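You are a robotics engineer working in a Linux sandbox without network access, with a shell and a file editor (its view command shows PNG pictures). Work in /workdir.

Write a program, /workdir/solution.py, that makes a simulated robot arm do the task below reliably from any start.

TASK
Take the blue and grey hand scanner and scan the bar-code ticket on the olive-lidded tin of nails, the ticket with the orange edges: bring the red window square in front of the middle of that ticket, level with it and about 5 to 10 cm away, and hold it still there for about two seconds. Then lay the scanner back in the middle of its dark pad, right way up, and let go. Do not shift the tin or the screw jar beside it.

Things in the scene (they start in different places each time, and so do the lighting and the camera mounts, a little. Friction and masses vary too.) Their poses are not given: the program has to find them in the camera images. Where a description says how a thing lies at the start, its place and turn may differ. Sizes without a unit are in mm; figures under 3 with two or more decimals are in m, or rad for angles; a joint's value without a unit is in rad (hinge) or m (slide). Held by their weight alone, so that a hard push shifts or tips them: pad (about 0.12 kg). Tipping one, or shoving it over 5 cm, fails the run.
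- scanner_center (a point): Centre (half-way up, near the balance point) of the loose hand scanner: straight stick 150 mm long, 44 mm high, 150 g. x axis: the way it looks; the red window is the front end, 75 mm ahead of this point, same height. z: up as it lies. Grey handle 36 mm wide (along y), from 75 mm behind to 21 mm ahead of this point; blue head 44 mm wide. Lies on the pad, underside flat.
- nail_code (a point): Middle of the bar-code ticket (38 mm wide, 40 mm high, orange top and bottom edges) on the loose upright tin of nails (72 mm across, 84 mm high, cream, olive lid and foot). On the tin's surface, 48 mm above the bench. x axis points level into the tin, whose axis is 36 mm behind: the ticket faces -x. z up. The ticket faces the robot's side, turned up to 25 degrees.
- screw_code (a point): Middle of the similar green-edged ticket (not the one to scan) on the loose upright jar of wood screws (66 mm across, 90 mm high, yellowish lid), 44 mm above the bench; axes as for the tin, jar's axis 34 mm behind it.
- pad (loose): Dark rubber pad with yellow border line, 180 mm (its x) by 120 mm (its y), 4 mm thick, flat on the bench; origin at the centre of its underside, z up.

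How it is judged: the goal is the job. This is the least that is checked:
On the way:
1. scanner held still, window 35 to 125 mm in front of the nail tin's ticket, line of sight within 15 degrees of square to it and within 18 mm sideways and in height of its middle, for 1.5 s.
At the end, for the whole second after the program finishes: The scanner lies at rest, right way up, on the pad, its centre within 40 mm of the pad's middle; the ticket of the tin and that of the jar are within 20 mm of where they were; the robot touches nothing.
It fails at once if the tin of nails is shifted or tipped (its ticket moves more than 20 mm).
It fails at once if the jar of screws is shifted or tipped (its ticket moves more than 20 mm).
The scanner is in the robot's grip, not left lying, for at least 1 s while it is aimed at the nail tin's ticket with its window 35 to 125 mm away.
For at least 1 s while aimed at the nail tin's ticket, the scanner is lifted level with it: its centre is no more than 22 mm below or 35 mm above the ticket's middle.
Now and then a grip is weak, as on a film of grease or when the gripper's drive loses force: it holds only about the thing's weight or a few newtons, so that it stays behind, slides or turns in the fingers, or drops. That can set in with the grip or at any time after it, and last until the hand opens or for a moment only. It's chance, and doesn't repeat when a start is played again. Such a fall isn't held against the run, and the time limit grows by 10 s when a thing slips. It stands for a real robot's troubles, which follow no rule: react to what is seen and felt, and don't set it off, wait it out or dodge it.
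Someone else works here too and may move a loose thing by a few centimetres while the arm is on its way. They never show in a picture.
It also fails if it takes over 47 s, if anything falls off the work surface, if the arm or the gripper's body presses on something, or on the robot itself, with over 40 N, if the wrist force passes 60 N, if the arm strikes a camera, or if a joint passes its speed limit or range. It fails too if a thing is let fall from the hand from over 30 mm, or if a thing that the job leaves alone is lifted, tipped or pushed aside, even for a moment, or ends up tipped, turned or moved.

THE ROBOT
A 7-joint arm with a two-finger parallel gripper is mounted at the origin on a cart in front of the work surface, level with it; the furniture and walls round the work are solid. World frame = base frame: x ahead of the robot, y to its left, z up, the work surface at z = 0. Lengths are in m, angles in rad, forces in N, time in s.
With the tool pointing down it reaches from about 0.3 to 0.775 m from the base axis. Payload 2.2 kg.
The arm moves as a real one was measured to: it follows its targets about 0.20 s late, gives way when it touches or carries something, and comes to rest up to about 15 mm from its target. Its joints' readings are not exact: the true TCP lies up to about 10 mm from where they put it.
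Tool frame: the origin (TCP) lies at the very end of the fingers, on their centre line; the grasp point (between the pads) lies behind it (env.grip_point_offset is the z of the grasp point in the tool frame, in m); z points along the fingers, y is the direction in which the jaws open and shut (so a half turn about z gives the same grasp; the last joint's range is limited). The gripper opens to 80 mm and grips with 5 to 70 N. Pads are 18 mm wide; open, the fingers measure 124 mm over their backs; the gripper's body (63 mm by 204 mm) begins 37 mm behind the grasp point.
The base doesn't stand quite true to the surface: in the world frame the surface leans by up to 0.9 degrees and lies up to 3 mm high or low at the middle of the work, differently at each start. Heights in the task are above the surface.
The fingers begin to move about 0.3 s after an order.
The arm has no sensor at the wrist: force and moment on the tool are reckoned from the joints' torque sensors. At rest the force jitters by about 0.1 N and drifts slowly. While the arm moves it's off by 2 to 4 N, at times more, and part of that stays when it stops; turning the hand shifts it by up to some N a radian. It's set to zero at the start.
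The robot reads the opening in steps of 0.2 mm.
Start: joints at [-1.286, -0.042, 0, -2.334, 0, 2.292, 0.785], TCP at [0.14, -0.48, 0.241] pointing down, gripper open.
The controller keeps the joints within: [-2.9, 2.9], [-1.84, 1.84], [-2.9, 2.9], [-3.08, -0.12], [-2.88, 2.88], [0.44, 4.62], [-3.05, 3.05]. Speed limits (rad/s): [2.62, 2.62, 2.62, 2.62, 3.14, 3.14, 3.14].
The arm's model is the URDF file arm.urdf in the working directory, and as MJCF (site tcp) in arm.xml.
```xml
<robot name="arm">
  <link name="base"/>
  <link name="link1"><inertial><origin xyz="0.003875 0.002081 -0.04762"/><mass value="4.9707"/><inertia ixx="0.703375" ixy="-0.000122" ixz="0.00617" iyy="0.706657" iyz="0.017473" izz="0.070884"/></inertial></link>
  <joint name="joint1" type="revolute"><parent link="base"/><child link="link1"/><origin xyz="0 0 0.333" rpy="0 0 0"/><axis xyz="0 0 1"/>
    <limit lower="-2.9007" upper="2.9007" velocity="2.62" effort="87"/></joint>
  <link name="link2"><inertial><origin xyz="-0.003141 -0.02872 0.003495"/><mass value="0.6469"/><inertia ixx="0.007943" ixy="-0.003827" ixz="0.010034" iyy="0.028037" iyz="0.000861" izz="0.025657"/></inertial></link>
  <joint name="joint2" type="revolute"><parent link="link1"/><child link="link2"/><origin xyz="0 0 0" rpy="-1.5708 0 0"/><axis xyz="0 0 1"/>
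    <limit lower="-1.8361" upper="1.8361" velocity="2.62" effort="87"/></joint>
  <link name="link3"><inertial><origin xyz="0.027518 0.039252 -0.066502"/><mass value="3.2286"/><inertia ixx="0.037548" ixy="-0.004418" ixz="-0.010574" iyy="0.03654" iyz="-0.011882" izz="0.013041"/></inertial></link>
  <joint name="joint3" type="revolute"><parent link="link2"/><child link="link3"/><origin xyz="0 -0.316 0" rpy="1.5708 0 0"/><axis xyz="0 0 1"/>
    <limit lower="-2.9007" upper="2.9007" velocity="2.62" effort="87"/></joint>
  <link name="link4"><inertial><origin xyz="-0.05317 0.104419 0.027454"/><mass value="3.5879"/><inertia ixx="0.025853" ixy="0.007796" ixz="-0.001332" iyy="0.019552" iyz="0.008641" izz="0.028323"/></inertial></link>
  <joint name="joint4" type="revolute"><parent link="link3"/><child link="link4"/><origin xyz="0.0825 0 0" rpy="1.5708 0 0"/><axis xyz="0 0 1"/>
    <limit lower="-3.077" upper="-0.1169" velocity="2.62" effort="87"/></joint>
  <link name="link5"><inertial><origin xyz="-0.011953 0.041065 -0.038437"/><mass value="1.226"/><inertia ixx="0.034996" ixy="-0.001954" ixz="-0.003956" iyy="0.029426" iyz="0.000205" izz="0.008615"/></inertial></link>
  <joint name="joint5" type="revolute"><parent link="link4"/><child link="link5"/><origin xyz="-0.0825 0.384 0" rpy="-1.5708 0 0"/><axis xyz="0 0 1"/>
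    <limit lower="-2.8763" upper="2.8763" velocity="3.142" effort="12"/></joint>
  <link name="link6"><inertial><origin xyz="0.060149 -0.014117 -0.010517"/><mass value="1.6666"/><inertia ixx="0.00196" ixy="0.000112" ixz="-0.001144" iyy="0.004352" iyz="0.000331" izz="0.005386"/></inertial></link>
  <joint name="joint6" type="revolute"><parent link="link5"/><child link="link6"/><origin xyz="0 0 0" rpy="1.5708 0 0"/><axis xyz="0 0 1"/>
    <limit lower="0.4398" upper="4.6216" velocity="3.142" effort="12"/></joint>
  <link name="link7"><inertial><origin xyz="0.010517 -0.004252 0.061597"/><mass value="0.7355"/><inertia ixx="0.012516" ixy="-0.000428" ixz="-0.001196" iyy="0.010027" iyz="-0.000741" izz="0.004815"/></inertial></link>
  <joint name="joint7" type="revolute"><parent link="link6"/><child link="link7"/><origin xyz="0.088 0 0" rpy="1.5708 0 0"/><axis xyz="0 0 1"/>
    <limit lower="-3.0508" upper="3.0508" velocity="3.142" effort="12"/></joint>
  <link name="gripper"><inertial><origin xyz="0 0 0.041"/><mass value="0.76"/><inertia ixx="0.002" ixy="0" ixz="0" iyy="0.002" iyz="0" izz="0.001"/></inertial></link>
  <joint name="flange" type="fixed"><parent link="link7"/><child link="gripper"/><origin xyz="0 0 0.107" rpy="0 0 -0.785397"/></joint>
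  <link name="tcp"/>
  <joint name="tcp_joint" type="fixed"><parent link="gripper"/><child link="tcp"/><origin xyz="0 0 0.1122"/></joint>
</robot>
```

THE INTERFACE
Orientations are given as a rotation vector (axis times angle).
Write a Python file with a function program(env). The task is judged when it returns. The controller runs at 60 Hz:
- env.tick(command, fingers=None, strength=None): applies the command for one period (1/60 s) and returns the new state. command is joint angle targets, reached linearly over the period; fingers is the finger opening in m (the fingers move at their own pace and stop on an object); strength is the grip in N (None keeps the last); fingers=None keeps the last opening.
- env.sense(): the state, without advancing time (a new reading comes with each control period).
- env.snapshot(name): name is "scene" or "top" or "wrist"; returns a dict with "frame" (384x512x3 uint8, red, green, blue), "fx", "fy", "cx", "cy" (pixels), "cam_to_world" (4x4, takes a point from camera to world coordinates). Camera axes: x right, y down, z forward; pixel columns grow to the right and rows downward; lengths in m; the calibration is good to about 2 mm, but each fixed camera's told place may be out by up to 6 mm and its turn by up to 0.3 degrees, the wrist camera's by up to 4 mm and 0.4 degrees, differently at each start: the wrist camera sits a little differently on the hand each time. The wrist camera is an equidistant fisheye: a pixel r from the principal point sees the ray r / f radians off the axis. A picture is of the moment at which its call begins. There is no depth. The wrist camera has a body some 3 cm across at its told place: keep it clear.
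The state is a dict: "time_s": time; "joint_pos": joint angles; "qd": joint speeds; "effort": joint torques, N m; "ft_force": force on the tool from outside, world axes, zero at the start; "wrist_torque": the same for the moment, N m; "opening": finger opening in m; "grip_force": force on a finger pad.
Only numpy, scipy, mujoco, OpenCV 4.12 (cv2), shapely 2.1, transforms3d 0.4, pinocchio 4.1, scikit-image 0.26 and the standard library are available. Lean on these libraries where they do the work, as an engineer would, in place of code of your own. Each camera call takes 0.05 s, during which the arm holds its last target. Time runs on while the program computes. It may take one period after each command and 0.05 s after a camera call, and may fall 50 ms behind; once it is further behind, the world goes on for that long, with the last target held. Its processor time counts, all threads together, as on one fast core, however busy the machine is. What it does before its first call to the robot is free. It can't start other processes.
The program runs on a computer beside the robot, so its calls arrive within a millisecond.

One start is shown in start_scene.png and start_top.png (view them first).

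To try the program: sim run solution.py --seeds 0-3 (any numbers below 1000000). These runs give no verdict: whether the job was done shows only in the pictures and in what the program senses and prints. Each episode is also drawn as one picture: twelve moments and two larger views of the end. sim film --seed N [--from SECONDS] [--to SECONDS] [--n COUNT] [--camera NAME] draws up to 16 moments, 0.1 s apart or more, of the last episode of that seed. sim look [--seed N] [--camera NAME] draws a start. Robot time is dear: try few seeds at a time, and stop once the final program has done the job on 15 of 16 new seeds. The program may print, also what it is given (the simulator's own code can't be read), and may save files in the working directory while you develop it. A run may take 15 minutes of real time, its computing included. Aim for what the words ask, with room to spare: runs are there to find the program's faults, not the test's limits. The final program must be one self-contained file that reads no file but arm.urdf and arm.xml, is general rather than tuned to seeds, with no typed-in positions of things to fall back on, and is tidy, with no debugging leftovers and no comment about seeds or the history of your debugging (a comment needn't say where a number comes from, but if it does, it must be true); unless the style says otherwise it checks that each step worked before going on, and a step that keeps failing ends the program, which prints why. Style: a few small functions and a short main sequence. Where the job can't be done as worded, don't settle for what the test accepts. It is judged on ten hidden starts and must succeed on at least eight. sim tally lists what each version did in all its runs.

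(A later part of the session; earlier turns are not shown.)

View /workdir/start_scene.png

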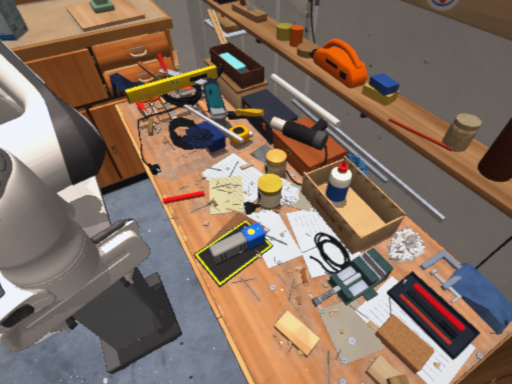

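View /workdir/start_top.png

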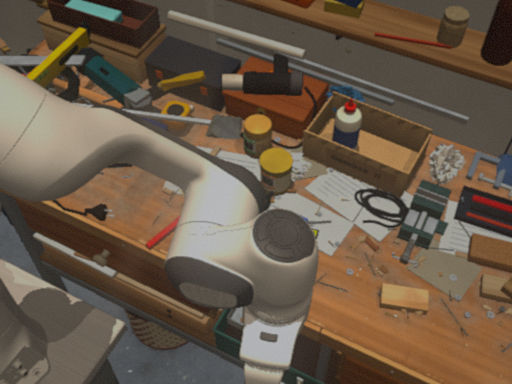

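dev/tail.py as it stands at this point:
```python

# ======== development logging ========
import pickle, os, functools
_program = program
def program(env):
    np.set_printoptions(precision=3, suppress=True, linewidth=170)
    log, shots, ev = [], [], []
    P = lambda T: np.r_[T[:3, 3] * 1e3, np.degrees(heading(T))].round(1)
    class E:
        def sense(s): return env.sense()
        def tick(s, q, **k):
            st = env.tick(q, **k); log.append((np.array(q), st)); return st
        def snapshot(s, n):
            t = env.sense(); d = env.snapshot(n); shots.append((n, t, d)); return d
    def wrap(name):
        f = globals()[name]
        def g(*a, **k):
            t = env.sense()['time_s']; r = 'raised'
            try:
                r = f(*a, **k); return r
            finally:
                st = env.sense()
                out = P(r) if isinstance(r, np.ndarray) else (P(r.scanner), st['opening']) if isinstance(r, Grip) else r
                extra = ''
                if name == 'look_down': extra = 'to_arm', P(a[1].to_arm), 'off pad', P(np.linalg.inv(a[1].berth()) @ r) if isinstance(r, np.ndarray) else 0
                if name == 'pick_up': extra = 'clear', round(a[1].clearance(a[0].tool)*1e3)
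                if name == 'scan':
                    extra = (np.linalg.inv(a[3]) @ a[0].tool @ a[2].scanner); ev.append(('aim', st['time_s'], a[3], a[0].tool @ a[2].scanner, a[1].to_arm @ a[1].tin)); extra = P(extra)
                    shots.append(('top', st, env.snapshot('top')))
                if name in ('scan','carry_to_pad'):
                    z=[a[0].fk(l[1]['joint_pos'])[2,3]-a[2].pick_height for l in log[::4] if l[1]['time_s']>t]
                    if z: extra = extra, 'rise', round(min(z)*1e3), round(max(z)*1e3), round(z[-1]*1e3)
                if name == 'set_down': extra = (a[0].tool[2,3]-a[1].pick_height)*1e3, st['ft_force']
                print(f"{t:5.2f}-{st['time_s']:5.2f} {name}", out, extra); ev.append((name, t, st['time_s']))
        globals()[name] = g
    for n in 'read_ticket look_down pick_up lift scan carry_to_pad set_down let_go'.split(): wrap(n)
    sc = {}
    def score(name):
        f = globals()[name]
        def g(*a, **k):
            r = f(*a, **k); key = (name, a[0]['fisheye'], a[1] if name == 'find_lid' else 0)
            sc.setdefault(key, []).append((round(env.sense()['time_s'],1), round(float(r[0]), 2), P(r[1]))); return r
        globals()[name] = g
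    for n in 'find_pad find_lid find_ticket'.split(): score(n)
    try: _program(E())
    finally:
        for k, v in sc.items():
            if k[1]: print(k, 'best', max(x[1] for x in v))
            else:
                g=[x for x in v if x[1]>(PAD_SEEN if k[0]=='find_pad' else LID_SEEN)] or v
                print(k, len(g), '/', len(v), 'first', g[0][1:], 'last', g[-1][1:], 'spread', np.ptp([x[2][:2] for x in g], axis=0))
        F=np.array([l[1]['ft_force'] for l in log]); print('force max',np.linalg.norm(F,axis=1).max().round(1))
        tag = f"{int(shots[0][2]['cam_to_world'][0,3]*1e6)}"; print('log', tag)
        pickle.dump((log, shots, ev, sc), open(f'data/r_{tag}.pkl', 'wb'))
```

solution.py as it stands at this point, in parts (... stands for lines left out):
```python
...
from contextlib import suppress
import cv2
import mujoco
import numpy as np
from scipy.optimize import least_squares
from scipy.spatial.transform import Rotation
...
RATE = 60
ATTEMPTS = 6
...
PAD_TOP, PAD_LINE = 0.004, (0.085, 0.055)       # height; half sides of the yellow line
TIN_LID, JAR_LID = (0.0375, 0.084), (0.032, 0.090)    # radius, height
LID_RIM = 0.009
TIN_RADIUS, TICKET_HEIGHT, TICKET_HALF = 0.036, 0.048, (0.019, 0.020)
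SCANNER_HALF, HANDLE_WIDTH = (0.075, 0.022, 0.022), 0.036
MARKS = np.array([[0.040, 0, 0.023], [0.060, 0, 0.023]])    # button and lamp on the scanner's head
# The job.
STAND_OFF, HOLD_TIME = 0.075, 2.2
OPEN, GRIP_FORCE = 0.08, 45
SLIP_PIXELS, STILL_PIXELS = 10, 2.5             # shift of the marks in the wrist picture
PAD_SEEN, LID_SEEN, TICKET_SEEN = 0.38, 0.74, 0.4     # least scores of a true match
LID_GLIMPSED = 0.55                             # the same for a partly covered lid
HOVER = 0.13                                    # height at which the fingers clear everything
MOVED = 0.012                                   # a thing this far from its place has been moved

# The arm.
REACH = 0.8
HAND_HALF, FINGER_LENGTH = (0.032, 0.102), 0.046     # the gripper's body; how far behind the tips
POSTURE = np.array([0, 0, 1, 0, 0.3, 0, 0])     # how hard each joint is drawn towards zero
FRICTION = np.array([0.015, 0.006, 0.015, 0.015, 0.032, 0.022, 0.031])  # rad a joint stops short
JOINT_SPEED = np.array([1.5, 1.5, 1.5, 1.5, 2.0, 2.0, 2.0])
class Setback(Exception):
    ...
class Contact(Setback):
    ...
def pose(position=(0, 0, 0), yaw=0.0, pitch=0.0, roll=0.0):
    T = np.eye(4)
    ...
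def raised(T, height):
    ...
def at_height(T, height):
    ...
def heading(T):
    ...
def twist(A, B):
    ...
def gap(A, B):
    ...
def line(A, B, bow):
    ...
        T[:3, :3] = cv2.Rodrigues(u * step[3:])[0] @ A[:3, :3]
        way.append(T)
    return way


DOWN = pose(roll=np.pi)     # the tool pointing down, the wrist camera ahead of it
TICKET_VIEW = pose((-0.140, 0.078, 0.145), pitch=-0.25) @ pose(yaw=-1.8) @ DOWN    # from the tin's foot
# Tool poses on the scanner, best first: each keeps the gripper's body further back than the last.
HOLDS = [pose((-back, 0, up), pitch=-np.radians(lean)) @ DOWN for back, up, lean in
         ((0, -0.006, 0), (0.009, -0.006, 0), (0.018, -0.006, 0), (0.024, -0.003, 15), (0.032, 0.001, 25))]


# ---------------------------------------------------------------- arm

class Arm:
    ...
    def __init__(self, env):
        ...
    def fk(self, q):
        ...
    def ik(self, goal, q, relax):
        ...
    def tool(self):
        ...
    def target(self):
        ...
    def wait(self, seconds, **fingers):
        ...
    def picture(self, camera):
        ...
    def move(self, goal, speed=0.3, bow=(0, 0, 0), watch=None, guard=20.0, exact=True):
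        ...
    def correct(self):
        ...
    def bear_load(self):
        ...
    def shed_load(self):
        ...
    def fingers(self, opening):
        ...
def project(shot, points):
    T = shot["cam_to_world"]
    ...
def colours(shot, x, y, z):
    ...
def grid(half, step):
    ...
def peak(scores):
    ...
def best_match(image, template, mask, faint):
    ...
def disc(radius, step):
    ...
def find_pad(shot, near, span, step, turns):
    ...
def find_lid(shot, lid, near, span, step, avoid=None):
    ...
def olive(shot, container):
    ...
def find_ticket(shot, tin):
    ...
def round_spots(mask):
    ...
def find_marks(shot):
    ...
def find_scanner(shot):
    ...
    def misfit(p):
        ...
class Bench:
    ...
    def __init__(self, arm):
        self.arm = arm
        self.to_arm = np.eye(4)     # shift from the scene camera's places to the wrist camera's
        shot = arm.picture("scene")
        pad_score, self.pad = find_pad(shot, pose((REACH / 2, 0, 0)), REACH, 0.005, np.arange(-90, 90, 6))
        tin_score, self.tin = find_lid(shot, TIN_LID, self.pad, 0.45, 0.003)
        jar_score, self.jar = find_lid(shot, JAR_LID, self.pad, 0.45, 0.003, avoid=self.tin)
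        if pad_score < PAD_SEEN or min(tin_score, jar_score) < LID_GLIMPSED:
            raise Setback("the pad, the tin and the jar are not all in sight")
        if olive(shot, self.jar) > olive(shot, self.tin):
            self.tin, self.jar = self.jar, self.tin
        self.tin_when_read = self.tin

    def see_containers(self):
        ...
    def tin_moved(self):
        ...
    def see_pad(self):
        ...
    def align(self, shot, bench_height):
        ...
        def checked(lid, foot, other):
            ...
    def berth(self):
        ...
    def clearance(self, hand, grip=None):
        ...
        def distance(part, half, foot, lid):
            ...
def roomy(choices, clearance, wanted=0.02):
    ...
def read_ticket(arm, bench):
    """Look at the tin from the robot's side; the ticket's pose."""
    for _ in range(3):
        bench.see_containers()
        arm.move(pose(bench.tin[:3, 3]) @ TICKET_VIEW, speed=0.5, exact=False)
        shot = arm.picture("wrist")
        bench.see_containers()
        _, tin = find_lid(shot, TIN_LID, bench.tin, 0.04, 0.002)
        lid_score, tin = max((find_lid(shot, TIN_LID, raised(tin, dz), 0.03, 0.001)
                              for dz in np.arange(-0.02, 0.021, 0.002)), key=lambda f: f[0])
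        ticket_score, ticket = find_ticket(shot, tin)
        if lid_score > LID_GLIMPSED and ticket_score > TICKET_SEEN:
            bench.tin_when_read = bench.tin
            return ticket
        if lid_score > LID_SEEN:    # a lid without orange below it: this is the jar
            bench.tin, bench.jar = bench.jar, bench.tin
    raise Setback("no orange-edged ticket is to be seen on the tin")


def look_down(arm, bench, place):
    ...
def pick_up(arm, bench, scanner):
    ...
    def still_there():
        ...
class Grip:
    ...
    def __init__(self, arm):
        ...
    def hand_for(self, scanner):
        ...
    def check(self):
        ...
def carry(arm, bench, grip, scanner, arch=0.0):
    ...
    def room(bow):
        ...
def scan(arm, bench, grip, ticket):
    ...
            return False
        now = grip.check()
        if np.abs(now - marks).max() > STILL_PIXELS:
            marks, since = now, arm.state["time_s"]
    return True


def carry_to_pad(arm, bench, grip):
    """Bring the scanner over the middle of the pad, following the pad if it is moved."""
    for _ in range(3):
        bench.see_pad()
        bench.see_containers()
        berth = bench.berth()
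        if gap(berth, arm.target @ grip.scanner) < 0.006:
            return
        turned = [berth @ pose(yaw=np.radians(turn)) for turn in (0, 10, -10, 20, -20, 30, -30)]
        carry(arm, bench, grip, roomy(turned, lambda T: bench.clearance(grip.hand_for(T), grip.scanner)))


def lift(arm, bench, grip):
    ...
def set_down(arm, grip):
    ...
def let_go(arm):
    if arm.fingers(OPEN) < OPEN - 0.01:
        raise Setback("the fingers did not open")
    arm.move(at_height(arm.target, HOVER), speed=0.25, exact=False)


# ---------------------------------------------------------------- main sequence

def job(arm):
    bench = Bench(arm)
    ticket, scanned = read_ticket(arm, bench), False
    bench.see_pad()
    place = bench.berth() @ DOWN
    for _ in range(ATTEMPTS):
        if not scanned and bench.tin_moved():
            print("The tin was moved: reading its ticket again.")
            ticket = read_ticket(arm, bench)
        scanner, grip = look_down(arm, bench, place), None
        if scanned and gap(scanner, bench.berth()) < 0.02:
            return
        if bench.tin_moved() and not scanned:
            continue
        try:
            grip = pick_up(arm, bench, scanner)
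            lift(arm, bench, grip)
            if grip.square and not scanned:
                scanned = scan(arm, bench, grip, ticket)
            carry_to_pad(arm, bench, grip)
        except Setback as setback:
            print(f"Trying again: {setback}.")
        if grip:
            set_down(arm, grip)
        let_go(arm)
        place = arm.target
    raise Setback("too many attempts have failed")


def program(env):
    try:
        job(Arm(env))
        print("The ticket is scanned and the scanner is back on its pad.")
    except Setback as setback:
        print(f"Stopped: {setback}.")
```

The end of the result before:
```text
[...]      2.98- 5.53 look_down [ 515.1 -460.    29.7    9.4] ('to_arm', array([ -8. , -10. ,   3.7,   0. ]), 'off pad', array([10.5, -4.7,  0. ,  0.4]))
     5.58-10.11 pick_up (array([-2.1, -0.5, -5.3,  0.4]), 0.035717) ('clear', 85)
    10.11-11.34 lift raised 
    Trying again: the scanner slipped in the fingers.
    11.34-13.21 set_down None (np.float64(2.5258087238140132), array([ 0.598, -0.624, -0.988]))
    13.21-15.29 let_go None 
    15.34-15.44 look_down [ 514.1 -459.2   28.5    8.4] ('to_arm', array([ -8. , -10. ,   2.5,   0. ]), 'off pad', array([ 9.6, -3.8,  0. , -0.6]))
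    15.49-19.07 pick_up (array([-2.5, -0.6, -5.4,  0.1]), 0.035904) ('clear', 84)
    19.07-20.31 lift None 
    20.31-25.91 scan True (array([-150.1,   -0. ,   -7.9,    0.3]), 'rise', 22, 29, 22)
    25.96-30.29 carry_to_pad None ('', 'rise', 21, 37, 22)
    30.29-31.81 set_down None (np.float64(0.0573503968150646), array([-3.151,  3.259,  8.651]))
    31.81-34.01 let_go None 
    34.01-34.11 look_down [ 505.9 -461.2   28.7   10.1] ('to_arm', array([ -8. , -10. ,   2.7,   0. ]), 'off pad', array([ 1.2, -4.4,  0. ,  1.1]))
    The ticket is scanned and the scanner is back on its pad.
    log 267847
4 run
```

```bash
cd /workdir; python3 - <<'E'
s=open('solution.py').read()
def rep(a,b):
    global s
    assert a in s,a
    s=s.replace(a,b)
rep("        self.tin_when_read = self.tin\n","        self.ticket = self.tin_when_read = None\n")
rep('''            bench.tin_when_read = bench.tin
            return ticket
''','''            bench.ticket, bench.tin_when_read = ticket, bench.tin
            return
''')
rep('"""Look at the tin from the robot\'s side; the ticket\'s pose."""','"""Look at the tin from the robot\'s side and note the pose of its ticket."""')
rep('''# Tool poses on the scanner''','''AIM = pose((-STAND_OFF - SCANNER_HALF[0], 0, 0))    # the scanner's pose, from the ticket
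# Tool poses on the scanner''')
a=s.index("def scan("); b=s.index("def carry_to_pad")
s=s[:a]+'''def aim_anew(arm, bench, grip):
    """Rise with the scanner, read the ticket again and come down in front of it."""
    level = arm.target[2, 3]
    arm.move(at_height(arm.target, HOVER), exact=False)
    try:
        read_ticket(arm, bench)
    finally:
        arm.move(at_height(grip.hand_for(bench.ticket @ AIM), HOVER), exact=False)
    arm.move(at_height(arm.target, level), speed=0.12, watch=grip.check)


def hold_still(arm, bench, grip):
    """Wait until the scanner has been still for long enough; false if the tin has been moved."""
    marks, since = grip.check(), arm.state["time_s"]
    while not bench.tin_moved():
        now = grip.check()
        if np.abs(now - marks).max() > STILL_PIXELS:
            marks, since = now, arm.state["time_s"]
        if arm.state["time_s"] - since > HOLD_TIME:
            return True
        arm.wait(0.15)
    return False


def scan(arm, bench, grip):
    """Hold the window still in front of the ticket, following the tin if it is moved."""
    if not bench.tin_moved():
        carry(arm, bench, grip, bench.ticket @ AIM, arch=0.01)
    for _ in range(3):
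        if bench.tin_moved():
            print("The tin was moved: reading its ticket again.")
            aim_anew(arm, bench, grip)
        if hold_still(arm, bench, grip):
            return
    raise Setback("the tin does not stay in its place")


'''+s[b:]
a=s.index("def job"); b=s.index("def program")
s=s[:a]+'''def job(arm):
    bench = Bench(arm)
    read_ticket(arm, bench)
    bench.see_pad()
    place, scanned = bench.berth() @ DOWN, False
    for _ in range(ATTEMPTS):
        scanner, grip = look_down(arm, bench, place), None
        if scanned and gap(scanner, bench.berth()) < CENTRED:
            return
        if bench.tin_moved() and not scanned:
            print("The tin was moved: reading its ticket again.")
            read_ticket(arm, bench)
            continue
        try:
            grip = pick_up(arm, bench, scanner)
            lift(arm, bench, grip)
            if grip.square and not scanned:     # held crooked, it is first laid flat on the pad
                scan(arm, bench, grip)
                scanned = True
            carry_to_pad(arm, bench, grip)
        except Setback as setback:
            print(f"Trying again: {setback}.")
        if grip:
            set_down(arm, grip)
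        let_go(arm)
        place = arm.target
    raise Setback("too many attempts have failed")


'''+s[b:]
rep("MOVED = 0.012 ","CENTRED = 0.02                                  # the scanner this near the pad's middle is in place\nMOVED = 0.012 ")
open('solution.py','w').write(s)
s=open('dev/tail.py').read()
s=s.replace("np.linalg.inv(a[3])","np.linalg.inv(a[1].ticket)").replace("st['time_s'], a[3],","st['time_s'], a[1].ticket,").replace("                extra = ''\n","                extra = ''\n                if name == 'read_ticket' and a[1].ticket is not None: extra = P(a[1].ticket)\n")
open('dev/tail.py','w').write(s)
s=open('dev/inject.py').read()
import re
s=re.sub(r"plan.update\(\{.*?\}\.get","plan.update({252796: dict(tin=12.0), 241426: dict(tin=9.0), 255706: dict(tin=11.5)}.get",s)
open('dev/inject.py','w').write(s)
E
cat solution.py dev/tail.py dev/inject.py > dev/injected.py; sim run dev/injected.py --seeds 102,201,16 | grep -v "^    ('find\|drawn\|force max"; cat solution.py
```

```text
seed 102: ran (33.08 s, 0.72 s of it while the program computed)
  peaks (forces smoothed over 0.04 s; joint_speed as a share of its limit): {'wrist_N': 3.96, 'joint_speed': 0.66}
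  printed:
    {'tin': 12.0}
     0.37- 2.73 read_ticket None [ 548.4 -108.7   50.    -8.5]
     2.78- 5.27 look_down [ 494.1 -454.2   22.1   21.1] ('to_arm', array([  4. , -10. ,  -3.9,   0. ]), 'off pad', array([ 2.8, 12.5,  0. ,  9.1]))
     5.32- 9.83 pick_up (array([-0.2, -1.7, -5.6,  0.4]), 0.035717) ('clear', 113)
     9.83-11.08 lift None 
    The tin was moved: reading its ticket again.
    15.15-17.07 read_ticket None [ 548.4 -108.5   50.    -8.7]
    11.08-23.65 scan None (array([-148.7,   -0.8,   -7. ,   -0.1]), 'rise', 21, 125, 21)
    23.70-27.50 carry_to_pad None ('', 'rise', 21, 38, 22)
    27.50-29.32 set_down None (np.float64(0.32730674846531693), array([0.054, 0.96 , 2.158]))
    29.32-31.58 let_go None 
    31.58-31.68 look_down [ 496.2 -470.2   22.7   12.4] ('to_arm', array([ 6. , -8. , -3.3,  0. ]), 'off pad', array([-0.8, -5.1,  0. ,  0.4]))
    The ticket is scanned and the scanner is back on its pad.
    log 252796
seed 201: ran (29.07 s, 0.69 s of it while the program computed)
  peaks (forces smoothed over 0.04 s; joint_speed as a share of its limit): {'wrist_N': 3.9, 'joint_speed': 0.67}
  printed:
    {'tin': 9.0}
     0.36- 2.79 read_ticket None [ 636.1 -170.1   52.     4.9]
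     2.84- 4.91 look_down [ 502.2 -441.1   22.7  -23.3] ('to_arm', array([  0. , -10. ,  -3.3,   0. ]), 'off pad', array([-15.4,   8.2,   0. ,  -8.3]))
     4.96- 9.29 pick_up (array([21.7, -2. ,  3.4,  0.6]), 0.035717) ('clear', 24)
     9.29-10.57 lift None 
    The tin was moved: reading its ticket again.
    11.69-13.88 read_ticket None [ 636.1 -170.3   52.     3.7]
    10.57-20.29 scan None (array([-148.7,   -0.7,   -2.4,    0.1]), 'rise', 22, 122, 23)
    20.34-23.48 carry_to_pad None ('', 'rise', 22, 40, 22)
    23.48-25.38 set_down None (np.float64(0.3058995394627506), array([-1.751,  1.166,  1.556]))
    25.38-27.59 let_go None 
    27.59-27.69 look_down [ 517.1 -457.9   26.5  -15. ] ('to_arm', array([ 2. , -8. ,  0.5,  0. ]), 'off pad', array([ 1.3, -4.7,  0. , -0. ]))
    The ticket is scanned and the scanner is back on its pad.
    log 241426
seed 16: ran (28.89 s, 0.69 s of it while the program computed)
  peaks (forces smoothed over 0.04 s; joint_speed as a share of its limit): {'wrist_N': 3.74, 'joint_speed': 0.63}
  printed:
    {'tin': 11.5}
     0.35- 2.25 read_ticket None [ 563.3 -315.2   54.    -7.7]
     2.30- 3.92 look_down [ 533.4 -430.5   35.9   -9.7] ('to_arm', array([ -2. , -14. ,   9.9,   0. ]), 'off pad', array([ 4.2, 13. ,  0. ,  5.3]))
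     3.97- 8.18 pick_up (array([27.6, -2.1, 13.9, -0.3]), 0.035717) ('clear', 14)
     8.18- 9.47 lift None 
    The tin was moved: reading its ticket again.
    12.60-14.70 read_ticket None [ 563.3 -314.5   54.    -7.3]
     9.47-21.15 scan None (array([-149.2,   -0.1,    5.7,    0.1]), 'rise', 22, 110, 23)
    21.20-23.63 carry_to_pad None ('', 'rise', 22, 38, 22)
    23.63-25.27 set_down None (np.float64(0.22705349252737095), array([-2.017,  2.733,  8.881]))
    25.27-27.40 let_go None 
    27.40-27.50 look_down [ 528.  -443.2   37.2   -3.1] ('to_arm', array([ -6. , -14. ,  11.2,   0. ]), 'off pad', array([ 4.2, -0.1,  0. , 11.9]))
    The ticket is scanned and the scanner is back on its pad.
    log 255706
3 run
"""Scan the ticket on the tin of nails with the hand scanner, then lay the scanner on its pad.

The scene camera finds and keeps track of the pad, the tin and the jar. The wrist camera measures
the ticket and the scanner, and watches the scanner in the fingers. Poses are 4x4 matrices.
"""
from contextlib import suppress

import cv2
import mujoco
import numpy as np
from scipy.optimize import least_squares
from scipy.spatial.transform import Rotation

cv2.setNumThreads(1)

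RATE = 60
ATTEMPTS = 6

# The things (m).
PAD_TOP, PAD_LINE = 0.004, (0.085, 0.055)       # height; half sides of the yellow line
TIN_LID, JAR_LID = (0.0375, 0.084), (0.032, 0.090)    # radius, height
LID_RIM = 0.009
TIN_RADIUS, TICKET_HEIGHT, TICKET_HALF = 0.036, 0.048, (0.019, 0.020)
SCANNER_HALF, HANDLE_WIDTH = (0.075, 0.022, 0.022), 0.036
MARKS = np.array([[0.040, 0, 0.023], [0.060, 0, 0.023]])    # button and lamp on the scanner's head

# The job.
STAND_OFF, HOLD_TIME = 0.075, 2.2
OPEN, GRIP_FORCE = 0.08, 45
SLIP_PIXELS, STILL_PIXELS = 10, 2.5             # shift of the marks in the wrist picture
PAD_SEEN, LID_SEEN, TICKET_SEEN = 0.38, 0.74, 0.4     # least scores of a true match
LID_GLIMPSED = 0.55                             # the same for a partly covered lid
HOVER = 0.13                                    # height at which the fingers clear everything
CENTRED = 0.02                                  # the scanner this near the pad's middle is in place
MOVED = 0.012                                   # a thing this far from its place has been moved

# The arm.
REACH = 0.8
HAND_HALF, FINGER_LENGTH = (0.032, 0.102), 0.046     # the gripper's body; how far behind the tips
POSTURE = np.array([0, 0, 1, 0, 0.3, 0, 0])     # how hard each joint is drawn towards zero
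FRICTION = np.array([0.015, 0.006, 0.015, 0.015, 0.032, 0.022, 0.031])  # rad a joint stops short
JOINT_SPEED = np.array([1.5, 1.5, 1.5, 1.5, 2.0, 2.0, 2.0])


class Setback(Exception):
    """A step did not work and may be tried again."""


class Contact(Setback):
    """The hand met something."""


# ---------------------------------------------------------------- poses

def pose(position=(0, 0, 0), yaw=0.0, pitch=0.0, roll=0.0):
    T = np.eye(4)
    T[:3, :3] = Rotation.from_euler("ZYX", [yaw, pitch, roll]).as_matrix()
    T[:3, 3] = position
    return T


def raised(T, height):
    return pose((0, 0, height)) @ T


def at_height(T, height):
    return raised(T, height - T[2, 3])


def heading(T):
    return np.arctan2(T[1, 0], T[0, 0])


def twist(A, B):
    """Shift and rotation vector, in world axes, that take pose A to pose B."""
    return np.r_[B[:3, 3] - A[:3, 3], cv2.Rodrigues(B[:3, :3] @ A[:3, :3].T)[0].ravel()]


def gap(A, B):
    """Level distance between two poses."""
    return np.linalg.norm(A[:2, 3] - B[:2, 3])


def line(A, B, bow):
    """Poses along the way from A to B, whose middle lies the vector `bow` off the straight line."""
    step, way = twist(A, B), []
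    for u in np.linspace(0, 1, 25):
        T = pose(A[:3, 3] + u * step[:3] + np.sin(np.pi * u) * np.array(bow))
        T[:3, :3] = cv2.Rodrigues(u * step[3:])[0] @ A[:3, :3]
        way.append(T)
    return way


DOWN = pose(roll=np.pi)     # the tool pointing down, the wrist camera ahead of it
TICKET_VIEW = pose((-0.140, 0.078, 0.145), pitch=-0.25) @ pose(yaw=-1.8) @ DOWN    # from the tin's foot
AIM = pose((-STAND_OFF - SCANNER_HALF[0], 0, 0))    # the scanner's pose, from the ticket
# Tool poses on the scanner, best first: each keeps the gripper's body further back than the last.
HOLDS = [pose((-back, 0, up), pitch=-np.radians(lean)) @ DOWN for back, up, lean in
         ((0, -0.006, 0), (0.009, -0.006, 0), (0.018, -0.006, 0), (0.024, -0.003, 15), (0.032, 0.001, 25))]


# ---------------------------------------------------------------- arm

class Arm:
    """Smooth moves of the tool, with the joints' friction made up for."""

    def __init__(self, env):
        self.model = mujoco.MjModel.from_xml_path("arm.xml")
        self.data = mujoco.MjData(self.model)
        self.env = env
        self.state = env.sense()
        self.q = np.array(self.state["joint_pos"])
        self.trim = np.zeros(7)     # added to the targets against friction
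        self.load = np.zeros(7)     # added to the targets against the weight carried

    def fk(self, q):
        self.data.qpos[:] = q
        mujoco.mj_kinematics(self.model, self.data)
        T = np.eye(4)
        T[:3, :3], T[:3, 3] = self.data.site_xmat[0].reshape(3, 3), self.data.site_xpos[0]
        return T

    def ik(self, goal, q, relax):
        """Joints for a pose close to that of q; `relax` draws the spare freedom to the posture."""
        J = np.zeros((6, 7))
        for pull in (relax, 0, 0):
            error = twist(self.fk(q), goal)
            mujoco.mj_comPos(self.model, self.data)
            mujoco.mj_jacSite(self.model, self.data, J[:3], J[3:], 0)
            drift = -pull * POSTURE * q
            q = q + drift + J.T @ np.linalg.solve(J @ J.T + 1e-6 * np.eye(6), error - J @ drift)
        low, high = self.model.jnt_range.T
        if np.any(q < low + 0.08) or np.any(q > high - 0.08) or gap(self.fk(q), goal) > 0.002:
            raise Setback("the pose is out of the arm's reach")
        return q

    @property
    def tool(self):
        return self.fk(self.state["joint_pos"])

    @property
    def target(self):
        return self.fk(self.q)

    def wait(self, seconds, **fingers):
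        for _ in range(round(seconds * RATE)):
            self.state = self.env.tick(self.q + self.trim + self.load, **fingers)

    def picture(self, camera):
        shot = dict(self.env.snapshot(camera), fisheye=camera == "wrist")
        self.state = self.env.sense()
        return shot

    def move(self, goal, speed=0.3, bow=(0, 0, 0), watch=None, guard=20.0, exact=True):
        """Go to `goal`, calling `watch` now and then; stop at a force of `guard` newtons."""
        way = line(self.target, goal, bow)
        stride = np.linalg.norm(np.diff([T[:3, 3] for T in way], axis=0), axis=1).mean()
        joints = [self.q]
        for T in way[1:]:
            joints.append(self.ik(T, joints[-1], relax=10 * stride))
        joints = np.array(joints)
        pace = np.maximum(stride / speed, np.abs(np.diff(joints, axis=0) / JOINT_SPEED).max(axis=1))
        clock = np.r_[0, np.cumsum(pace)]
        if clock[-1] < 0.002:
            return
        ticks = round(RATE * max(0.5, np.pi / 2 * clock[-1]))
        at_rest = np.array(self.state["ft_force"])
        for k in range(1, ticks + RATE):
            u = (1 - np.cos(np.pi * min(k / ticks, 1))) / 2
            q = np.array([np.interp(u * clock[-1], clock, j) for j in joints.T])
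            self.trim = np.clip(self.trim + 3 * (q - self.q), -FRICTION, FRICTION)
            self.q = q
            self.wait(1 / RATE)
            if np.linalg.norm(self.state["ft_force"] - at_rest) > guard:
                self.q, self.trim = np.array(self.state["joint_pos"]), np.zeros(7)
                raise Contact("the hand met something")
            if watch and k % 18 == 0:
                watch()
            if k > ticks + 8 and np.abs(self.state["qd"]).max() < 0.03:
                break
        if exact:
            self.correct()

    def correct(self):
        """Push the joints the rest of the way to their targets."""
        for _ in range(3):
            error = twist(self.tool, self.target)
            if np.linalg.norm(error[:3]) < 0.003 and np.linalg.norm(error[3:]) < 0.02:
                return
            self.trim = self.trim + self.q - self.state["joint_pos"]
            self.wait(0.4)

    def bear_load(self):
        """Keep, for the moves to come, whatever correction was needed beyond friction."""
        friction = np.clip(self.trim, -FRICTION, FRICTION)
        self.trim, self.load = friction, self.load + self.trim - friction

    def shed_load(self):
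        self.q, self.load = self.q + self.load, np.zeros(7)

    def fingers(self, opening):
        """Open or shut the fingers and wait until they have stopped."""
        self.wait(0.45, fingers=opening, strength=GRIP_FORCE)
        for _ in range(15):
            before = self.state["opening"]
            self.wait(0.1)
            if abs(self.state["opening"] - before) < 0.0005:
                break
        return self.state["opening"]


# ---------------------------------------------------------------- vision

def project(shot, points):
    T = shot["cam_to_world"]
    p = (points - T[:3, 3]) @ T[:3, :3]
    radius = np.hypot(p[..., 0], p[..., 1]) + 1e-9
    scale = np.arctan2(radius, p[..., 2]) / radius if shot["fisheye"] else 1 / p[..., 2]
    return p[..., :2] * scale[..., None] * [shot["fx"], shot["fy"]] + [shot["cx"], shot["cy"]]


def colours(shot, x, y, z):
    """Red, green and blue that the picture shows at a grid of world points."""
    pixels = project(shot, np.dstack(np.broadcast_arrays(x, y, z))).astype(np.float32)
    return cv2.split(cv2.remap(shot["frame"], pixels, None, cv2.INTER_LINEAR).astype(np.float32))


def grid(half, step):
    ticks = np.arange(-round(half / step), round(half / step) + 1) * step
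    return np.meshgrid(ticks, ticks, indexing="ij")


def peak(scores):
    """Highest score, and how many cells off the middle it lies."""
    cell = np.unravel_index(scores.argmax(), scores.shape)
    return scores[cell], cell - (np.array(scores.shape) - 1) / 2


def best_match(image, template, mask, faint):
    """Peak of the normalised correlation, in which a contrast below `faint` counts for little."""
    weight = mask / mask.sum()
    template = template - np.sum(weight * template)
    template = weight * template / np.sqrt(np.sum(weight * template ** 2))
    product, mean, square = (cv2.matchTemplate(a, np.float32(b), cv2.TM_CCORR) for a, b in
                             ((image, template), (image, weight), (image ** 2, weight)))
    return peak(product / np.sqrt(square - mean ** 2 + faint ** 2))


def disc(radius, step):
    return cv2.getStructuringElement(cv2.MORPH_ELLIPSE, (2 * round(radius / step) + 1,) * 2)


def find_pad(shot, near, span, step, turns):
    """Score and pose of the pad, a yellow line round a dark field, within `span` of a pose."""
    x, y = grid(span + 0.11, step)
    x, y = near[0, 3] + x, near[1, 3] + y
    r, g, b = colours(shot, x, y, near[2, 3] + PAD_TOP)
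    yellow = np.clip(10 * (np.minimum(r, g) - b) / (r + g + b + 60) - 1, 0, 1) * (np.hypot(x, y) < REACH)
    yellow = cv2.morphologyEx(yellow, cv2.MORPH_TOPHAT, disc(0.009, step))
    image = np.dstack([yellow, np.clip((110 - r) / 30, 0, 1)])
    x, y = grid(0.11, step)
    found = []
    for yaw in heading(near) + np.radians(turns):
        along, across = x * np.cos(yaw) + y * np.sin(yaw), y * np.cos(yaw) - x * np.sin(yaw)
        outside = np.maximum(abs(along) - PAD_LINE[0], abs(across) - PAD_LINE[1])
        border, field = np.exp(-(outside / 0.004) ** 2), outside < -0.008
        template = np.float32(np.dstack([border / border.sum(), 0.15 * field / field.sum()]))
        score, cell = peak(cv2.matchTemplate(image, template, cv2.TM_CCORR))
        found.append((score, pose(near[:3, 3] + np.r_[cell * step, 0], yaw)))
    return max(found, key=lambda f: f[0])


def find_lid(shot, lid, near, span, step, avoid=None):
    """Score and foot pose of the container with a dull yellow lid within `span` of a pose."""
    radius, height = lid
    x, y = grid(span + radius + 0.03, step)
    x, y = near[0, 3] + x, near[1, 3] + y
    r, g, b = colours(shot, x, y, near[2, 3] + height)
    yellow = np.clip((g - 0.6 * b - 0.4 * r) / (r + g + b + 40), 0, 0.1) * (b > 0.18 * r)
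< truncated lines 332-334 >
... cv2.morphologyEx(yellow, cv2.MORPH_OPEN, disc(0.004, step))
    # The lid's outline is its top face swept towards the camera by the depth of its rim.
    camera = shot["cam_to_world"][:3, 3] - near[:3, 3] - [0, 0, height]
    x, y = grid(radius + 0.03, step)
    outside = np.min([np.hypot(x - k * camera[0], y - k * camera[1]) - (1 - k) * radius
                      for k in np.linspace(0, LID_RIM / (LID_RIM + camera[2]), 4)], axis=0)
    score, cell = best_match(yellow, -np.tanh(outside / 0.002), outside < 0.01, faint=0.004)
    return score, pose(near[:3, 3] + np.r_[cell * step, 0])


def olive(shot, container):
    """How far a lid's colour is from orange-yellow towards olive."""
    x, y = grid(0.018, 0.003)
    r, g, b = map(np.median, colours(shot, container[0, 3] + x, container[1, 3] + y, TIN_LID[1]))
    return (g - b) / (r - b + 1)


def find_ticket(shot, tin):
    """Score and pose of the orange-edged ticket, sought on the tin's unrolled wall."""
    step = 0.0005
    view = np.arctan2(*(tin[:2, 3] - shot["cam_to_world"][:2, 3])[::-1])
    arc, up = np.meshgrid(np.arange(-96, 97) * step, np.arange(-70, 71) * step, indexing="ij")
    yaw, wall = view + arc / TIN_RADIUS, TIN_RADIUS + 0.001
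    r, g, b = colours(shot, tin[0, 3] - wall * np.cos(yaw), tin[1, 3] - wall * np.sin(yaw),
                      tin[2, 3] + TICKET_HEIGHT + up)
    orange = np.clip((r - g) / (r + g + b + 30), 0, 0.15)
    arc, up = grid(0.025, step)
    edges = (abs(arc) < TICKET_HALF[0]) & (abs(abs(up) - TICKET_HALF[1] + 0.002) < 0.002)
    score, cell = best_match(orange, edges, abs(up) < 0.024, faint=0.01)
    return score, tin @ pose(yaw=view + cell[0] * step / TIN_RADIUS) @ pose((-TIN_RADIUS, 0, TICKET_HEIGHT))


def round_spots(mask):
    """Radius and centre of each round patch in a mask, largest first."""
    _, _, stats, centres = cv2.connectedComponentsWithStats(np.uint8(mask))
    area, side = stats[:, cv2.CC_STAT_AREA], stats[:, 2:4].max(axis=1)
    spots = np.flatnonzero((area > 4) & (area > 0.45 * side ** 2))
    return [(np.sqrt(area[i] / np.pi), centres[i]) for i in spots[np.argsort(-area[spots])] if i > 0]


def find_marks(shot):
    """Pixels of the yellow button and the green lamp on the scanner's blue head."""
    r, g, b = cv2.split(cv2.GaussianBlur(shot["frame"], (5, 5), 1).astype(np.float32))
    lamps = round_spots(g > 1.1 * np.maximum(r, b) + 10)[:10]
    turns = np.linspace(0, 2 * np.pi, 24, endpoint=False)
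    for radius, button in round_spots(np.minimum(r, g) > 1.15 * b + 10)[:40]:
        ring = button + 1.35 * radius * np.c_[np.cos(turns), np.sin(turns)]
        if np.mean(cv2.remap(b - 1.1 * r, np.float32([ring]), None, cv2.INTER_NEAREST) > 0) > 0.75:
            for size, lamp in lamps:
                if 0.15 < size / radius < 0.45 and 1.8 < np.linalg.norm(lamp - button) / radius < 3:
                    return np.array([button, lamp])
    raise Setback("the top of the scanner's head is not in sight")


def find_scanner(shot):
    """Pose of the scanner, lying flat under the wrist camera."""
    marks = find_marks(shot)

    def misfit(p):
        T = pose(p[:3], p[3])
        return (project(shot, MARKS @ T[:3, :3].T + T[:3, 3]) - marks).ravel()

    right, down = marks[1] - marks[0]
    ahead = shot["cam_to_world"][:3, :3] @ [right, down, 0]
    guess = [*shot["cam_to_world"][:2, 3], SCANNER_HALF[2], np.arctan2(ahead[1], ahead[0])]
    fit = least_squares(misfit, guess, method="lm").x
    return pose(fit[:3], fit[3])


class Bench:
    """Where the scene camera last saw the pad, the tin and the jar."""

    def __init__(self, arm):
        self.arm = arm
        self.to_arm = np.eye(4)     # shift from the scene camera's places to the wrist camera's
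        shot = arm.picture("scene")
        pad_score, self.pad = find_pad(shot, pose((REACH / 2, 0, 0)), REACH, 0.005, np.arange(-90, 90, 6))
        tin_score, self.tin = find_lid(shot, TIN_LID, self.pad, 0.45, 0.003)
        jar_score, self.jar = find_lid(shot, JAR_LID, self.pad, 0.45, 0.003, avoid=self.tin)
        if pad_score < PAD_SEEN or min(tin_score, jar_score) < LID_GLIMPSED:
            raise Setback("the pad, the tin and the jar are not all in sight")
        if olive(shot, self.jar) > olive(shot, self.tin):
            self.tin, self.jar = self.jar, self.tin
        self.ticket = self.tin_when_read = None

    def see_containers(self):
        shot = self.arm.picture("scene")
        score, tin = find_lid(shot, TIN_LID, self.tin, 0.07, 0.002, avoid=self.jar)
        self.tin = tin if score > LID_SEEN else self.tin
        score, jar = find_lid(shot, JAR_LID, self.jar, 0.07, 0.002, avoid=self.tin)
        self.jar = jar if score > LID_SEEN else self.jar

    def tin_moved(self):
        self.see_containers()
        return gap(self.tin, self.tin_when_read) > MOVED

    def see_pad(self):
        score, pad = find_pad(self.arm.picture("scene"), self.pad, 0.07, 0.002, np.arange(-15, 16, 3))
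        self.pad = pad if score > PAD_SEEN else self.pad
        return score > PAD_SEEN

    def align(self, shot, bench_height):
        """Bring the places into line with a wrist picture, which shows what the arm is hiding."""
        if self.see_pad():
            score, pad = find_pad(shot, raised(self.pad, bench_height), 0.03, 0.002, (-3, 0, 3))
            if score > PAD_SEEN:
                self.to_arm = pose(pad[:3, 3] - self.pad[:3, 3])

        def checked(lid, foot, other):
            score, seen = find_lid(shot, lid, self.to_arm @ foot, 0.06, 0.002, avoid=self.to_arm @ other)
            seen = np.linalg.inv(self.to_arm) @ seen
            return seen if score > LID_SEEN and gap(seen, foot) > 1.5 * MOVED else foot

        self.tin, self.jar = checked(TIN_LID, self.tin, self.jar), checked(JAR_LID, self.jar, self.tin)

    def berth(self):
        """Pose of a scanner lying in the middle of the pad."""
        return self.to_arm @ raised(self.pad, PAD_TOP + SCANNER_HALF[2])

    def clearance(self, hand, grip=None):
        """Level distance from the tin and the jar to the gripper's body, and to a held scanner."""
        def distance(part, half, foot, lid):
            outline = pose(part[:3, 3], heading(part))
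            centre = np.linalg.solve(outline, self.to_arm @ foot[:, 3])
            return np.linalg.norm(np.maximum(abs(centre[:2]) - half[:2], 0)) - lid[0]

        parts = [(hand @ pose((0, 0, -FINGER_LENGTH)), HAND_HALF)]
        if grip is not None:
            parts.append((hand @ grip, SCANNER_HALF))
        return min(distance(*part, *container) for part in parts
                   for container in ((self.tin, TIN_LID), (self.jar, JAR_LID)))


def roomy(choices, clearance, wanted=0.02):
    """The first of the choices that leaves the room wanted, or else the one that leaves most."""
    best = max(choices, key=lambda choice: round(min(clearance(choice), wanted), 3))
    if clearance(best) < 0.004:
        raise Setback("the tin or the jar is in the way")
    return best


# ---------------------------------------------------------------- steps

def read_ticket(arm, bench):
    """Look at the tin from the robot's side and note the pose of its ticket."""
    for _ in range(3):
        bench.see_containers()
        arm.move(pose(bench.tin[:3, 3]) @ TICKET_VIEW, speed=0.5, exact=False)
        shot = arm.picture("wrist")
        bench.see_containers()
        _, tin = find_lid(shot, TIN_LID, bench.tin, 0.04, 0.002)
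        lid_score, tin = max((find_lid(shot, TIN_LID, raised(tin, dz), 0.03, 0.001)
                              for dz in np.arange(-0.02, 0.021, 0.002)), key=lambda f: f[0])
        ticket_score, ticket = find_ticket(shot, tin)
        if lid_score > LID_GLIMPSED and ticket_score > TICKET_SEEN:
            bench.ticket, bench.tin_when_read = ticket, bench.tin
            return
        if lid_score > LID_SEEN:    # a lid without orange below it: this is the jar
            bench.tin, bench.jar = bench.jar, bench.tin
    raise Setback("no orange-edged ticket is to be seen on the tin")


def look_down(arm, bench, place):
    """Pose of the scanner, seen with the hand above the place where it should lie."""
    for height in (HOVER, 1.7 * HOVER):
        arm.move(at_height(place, height), speed=0.4, exact=False)
        shot = arm.picture("wrist")
        with suppress(Setback):
            scanner = find_scanner(shot)
            bench.align(shot, scanner[2, 3] - SCANNER_HALF[2] - PAD_TOP)
            return scanner
    raise Setback("the scanner is not to be seen lying right way up")


def pick_up(arm, bench, scanner):
    """Grip the handle at the balance point, or further back if the hand needs the room."""
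    hold = roomy(HOLDS, lambda hold: bench.clearance(scanner @ hold))

    def still_there():
        seen = find_scanner(arm.picture("wrist"))
        if gap(seen, scanner) > MOVED:
            raise Setback("the scanner was moved")
        return seen

    arm.move(raised(scanner @ hold, 0.05))
    scanner = still_there()
    try:
        arm.move(scanner @ hold, speed=0.08, watch=still_there, guard=12)
    except Contact:     # something stands beside the scanner: grip higher, if that is low enough
        if arm.tool[2, 3] > scanner[2, 3] + SCANNER_HALF[2] - 0.009:
            raise
        arm.move(raised(arm.target, 0.003), exact=False)
    if not HANDLE_WIDTH - 0.005 < arm.fingers(0) < 0.06:
        raise Setback("the fingers did not close on the handle")
    return Grip(arm)


class Grip:
    """How the scanner sat in the fingers when they closed."""

    def __init__(self, arm):
        shot = arm.picture("wrist")
        self.arm = arm
        self.marks = find_marks(shot)
        self.scanner = np.linalg.inv(arm.tool) @ find_scanner(shot)
        self.pick_height = arm.tool[2, 3]
        self.square = abs(arm.state["opening"] - HANDLE_WIDTH) < 0.002

    def hand_for(self, scanner):
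        return scanner @ np.linalg.inv(self.scanner)

    def check(self):
        marks = find_marks(self.arm.picture("wrist"))
        if np.abs(marks - self.marks).max() > SLIP_PIXELS:
            raise Setback("the scanner slipped in the fingers")
        return marks


def carry(arm, bench, grip, scanner, arch=0.0):
    """Take the scanner to a pose at its present height, swinging wide of the tin and the jar."""
    start = arm.target
    goal = at_height(grip.hand_for(scanner), start[2, 3])

    def room(bow):
        return min(bench.clearance(T, grip.scanner) for T in line(start, goal, bow)[::2])

    bows = [(-back, 0, arch) for back in (0, 0.02, 0.04, 0.06)]
    arm.move(goal, speed=0.25, bow=roomy(bows, room, wanted=0.045), watch=grip.check)
    grip.check()


def aim_anew(arm, bench, grip):
    """Rise with the scanner, read the ticket again and come down in front of it."""
    level = arm.target[2, 3]
    arm.move(at_height(arm.target, HOVER), exact=False)
    try:
        read_ticket(arm, bench)
    finally:
        arm.move(at_height(grip.hand_for(bench.ticket @ AIM), HOVER), exact=False)
    arm.move(at_height(arm.target, level), speed=0.12, watch=grip.check)


def hold_still(arm, bench, grip):
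    """Wait until the scanner has been still for long enough; false if the tin has been moved."""
    marks, since = grip.check(), arm.state["time_s"]
    while not bench.tin_moved():
        now = grip.check()
        if np.abs(now - marks).max() > STILL_PIXELS:
            marks, since = now, arm.state["time_s"]
        if arm.state["time_s"] - since > HOLD_TIME:
            return True
        arm.wait(0.15)
    return False


def scan(arm, bench, grip):
    """Hold the window still in front of the ticket, following the tin if it is moved."""
    if not bench.tin_moved():
        carry(arm, bench, grip, bench.ticket @ AIM, arch=0.01)
    for _ in range(3):
        if bench.tin_moved():
            print("The tin was moved: reading its ticket again.")
            aim_anew(arm, bench, grip)
        if hold_still(arm, bench, grip):
            return
    raise Setback("the tin does not stay in its place")


def carry_to_pad(arm, bench, grip):
    """Bring the scanner over the middle of the pad, following the pad if it is moved."""
    for _ in range(3):
        bench.see_pad()
        bench.see_containers()
        berth = bench.berth()
        if gap(berth, arm.target @ grip.scanner) < 0.006:
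            return
        turned = [berth @ pose(yaw=np.radians(turn)) for turn in (0, 10, -10, 20, -20, 30, -30)]
        carry(arm, bench, grip, roomy(turned, lambda T: bench.clearance(grip.hand_for(T), grip.scanner)))


def lift(arm, bench, grip):
    """Raise the scanner to the ticket's height above the bench."""
    on_pad = gap(arm.tool @ grip.scanner, bench.berth()) < PAD_LINE[1]
    rise = TICKET_HEIGHT - SCANNER_HALF[2] - (PAD_TOP if on_pad else 0)
    arm.move(at_height(arm.target, grip.pick_height + rise), speed=0.06)
    arm.bear_load()
    if not grip.square:     # a crooked scanner settles in the fingers as it comes free
        grip.marks = find_marks(arm.picture("wrist"))
    grip.check()


def set_down(arm, grip):
    """Lower the scanner, if it is still in the fingers, until it is felt to rest."""
    goal = at_height(arm.target, grip.pick_height - 0.007)
    arm.shed_load()
    for _ in range(2):
        if arm.state["opening"] > HANDLE_WIDTH - 0.006 and arm.tool[2, 3] > grip.pick_height + 0.003:
            with suppress(Contact):
                arm.move(goal, speed=0.04, guard=7, exact=False)


def let_go(arm):
    if arm.fingers(OPEN) < OPEN - 0.01:
        raise Setback("the fingers did not open")
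    arm.move(at_height(arm.target, HOVER), speed=0.25, exact=False)


# ---------------------------------------------------------------- main sequence

def job(arm):
    bench = Bench(arm)
    read_ticket(arm, bench)
    bench.see_pad()
    place, scanned = bench.berth() @ DOWN, False
    for _ in range(ATTEMPTS):
        scanner, grip = look_down(arm, bench, place), None
        if scanned and gap(scanner, bench.berth()) < CENTRED:
            return
        if bench.tin_moved() and not scanned:
            print("The tin was moved: reading its ticket again.")
            read_ticket(arm, bench)
            continue
        try:
            grip = pick_up(arm, bench, scanner)
            lift(arm, bench, grip)
            if grip.square and not scanned:     # held crooked, it is first laid flat on the pad
                scan(arm, bench, grip)
                scanned = True
            carry_to_pad(arm, bench, grip)
        except Setback as setback:
            print(f"Trying again: {setback}.")
        if grip:
            set_down(arm, grip)
        let_go(arm)
        place = arm.target
    raise Setback("too many attempts have failed")


def program(env):
    try:
        job(Arm(env))
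        print("The ticket is scanned and the scanner is back on its pad.")
    except Setback as setback:
        print(f"Stopped: {setback}.")
```

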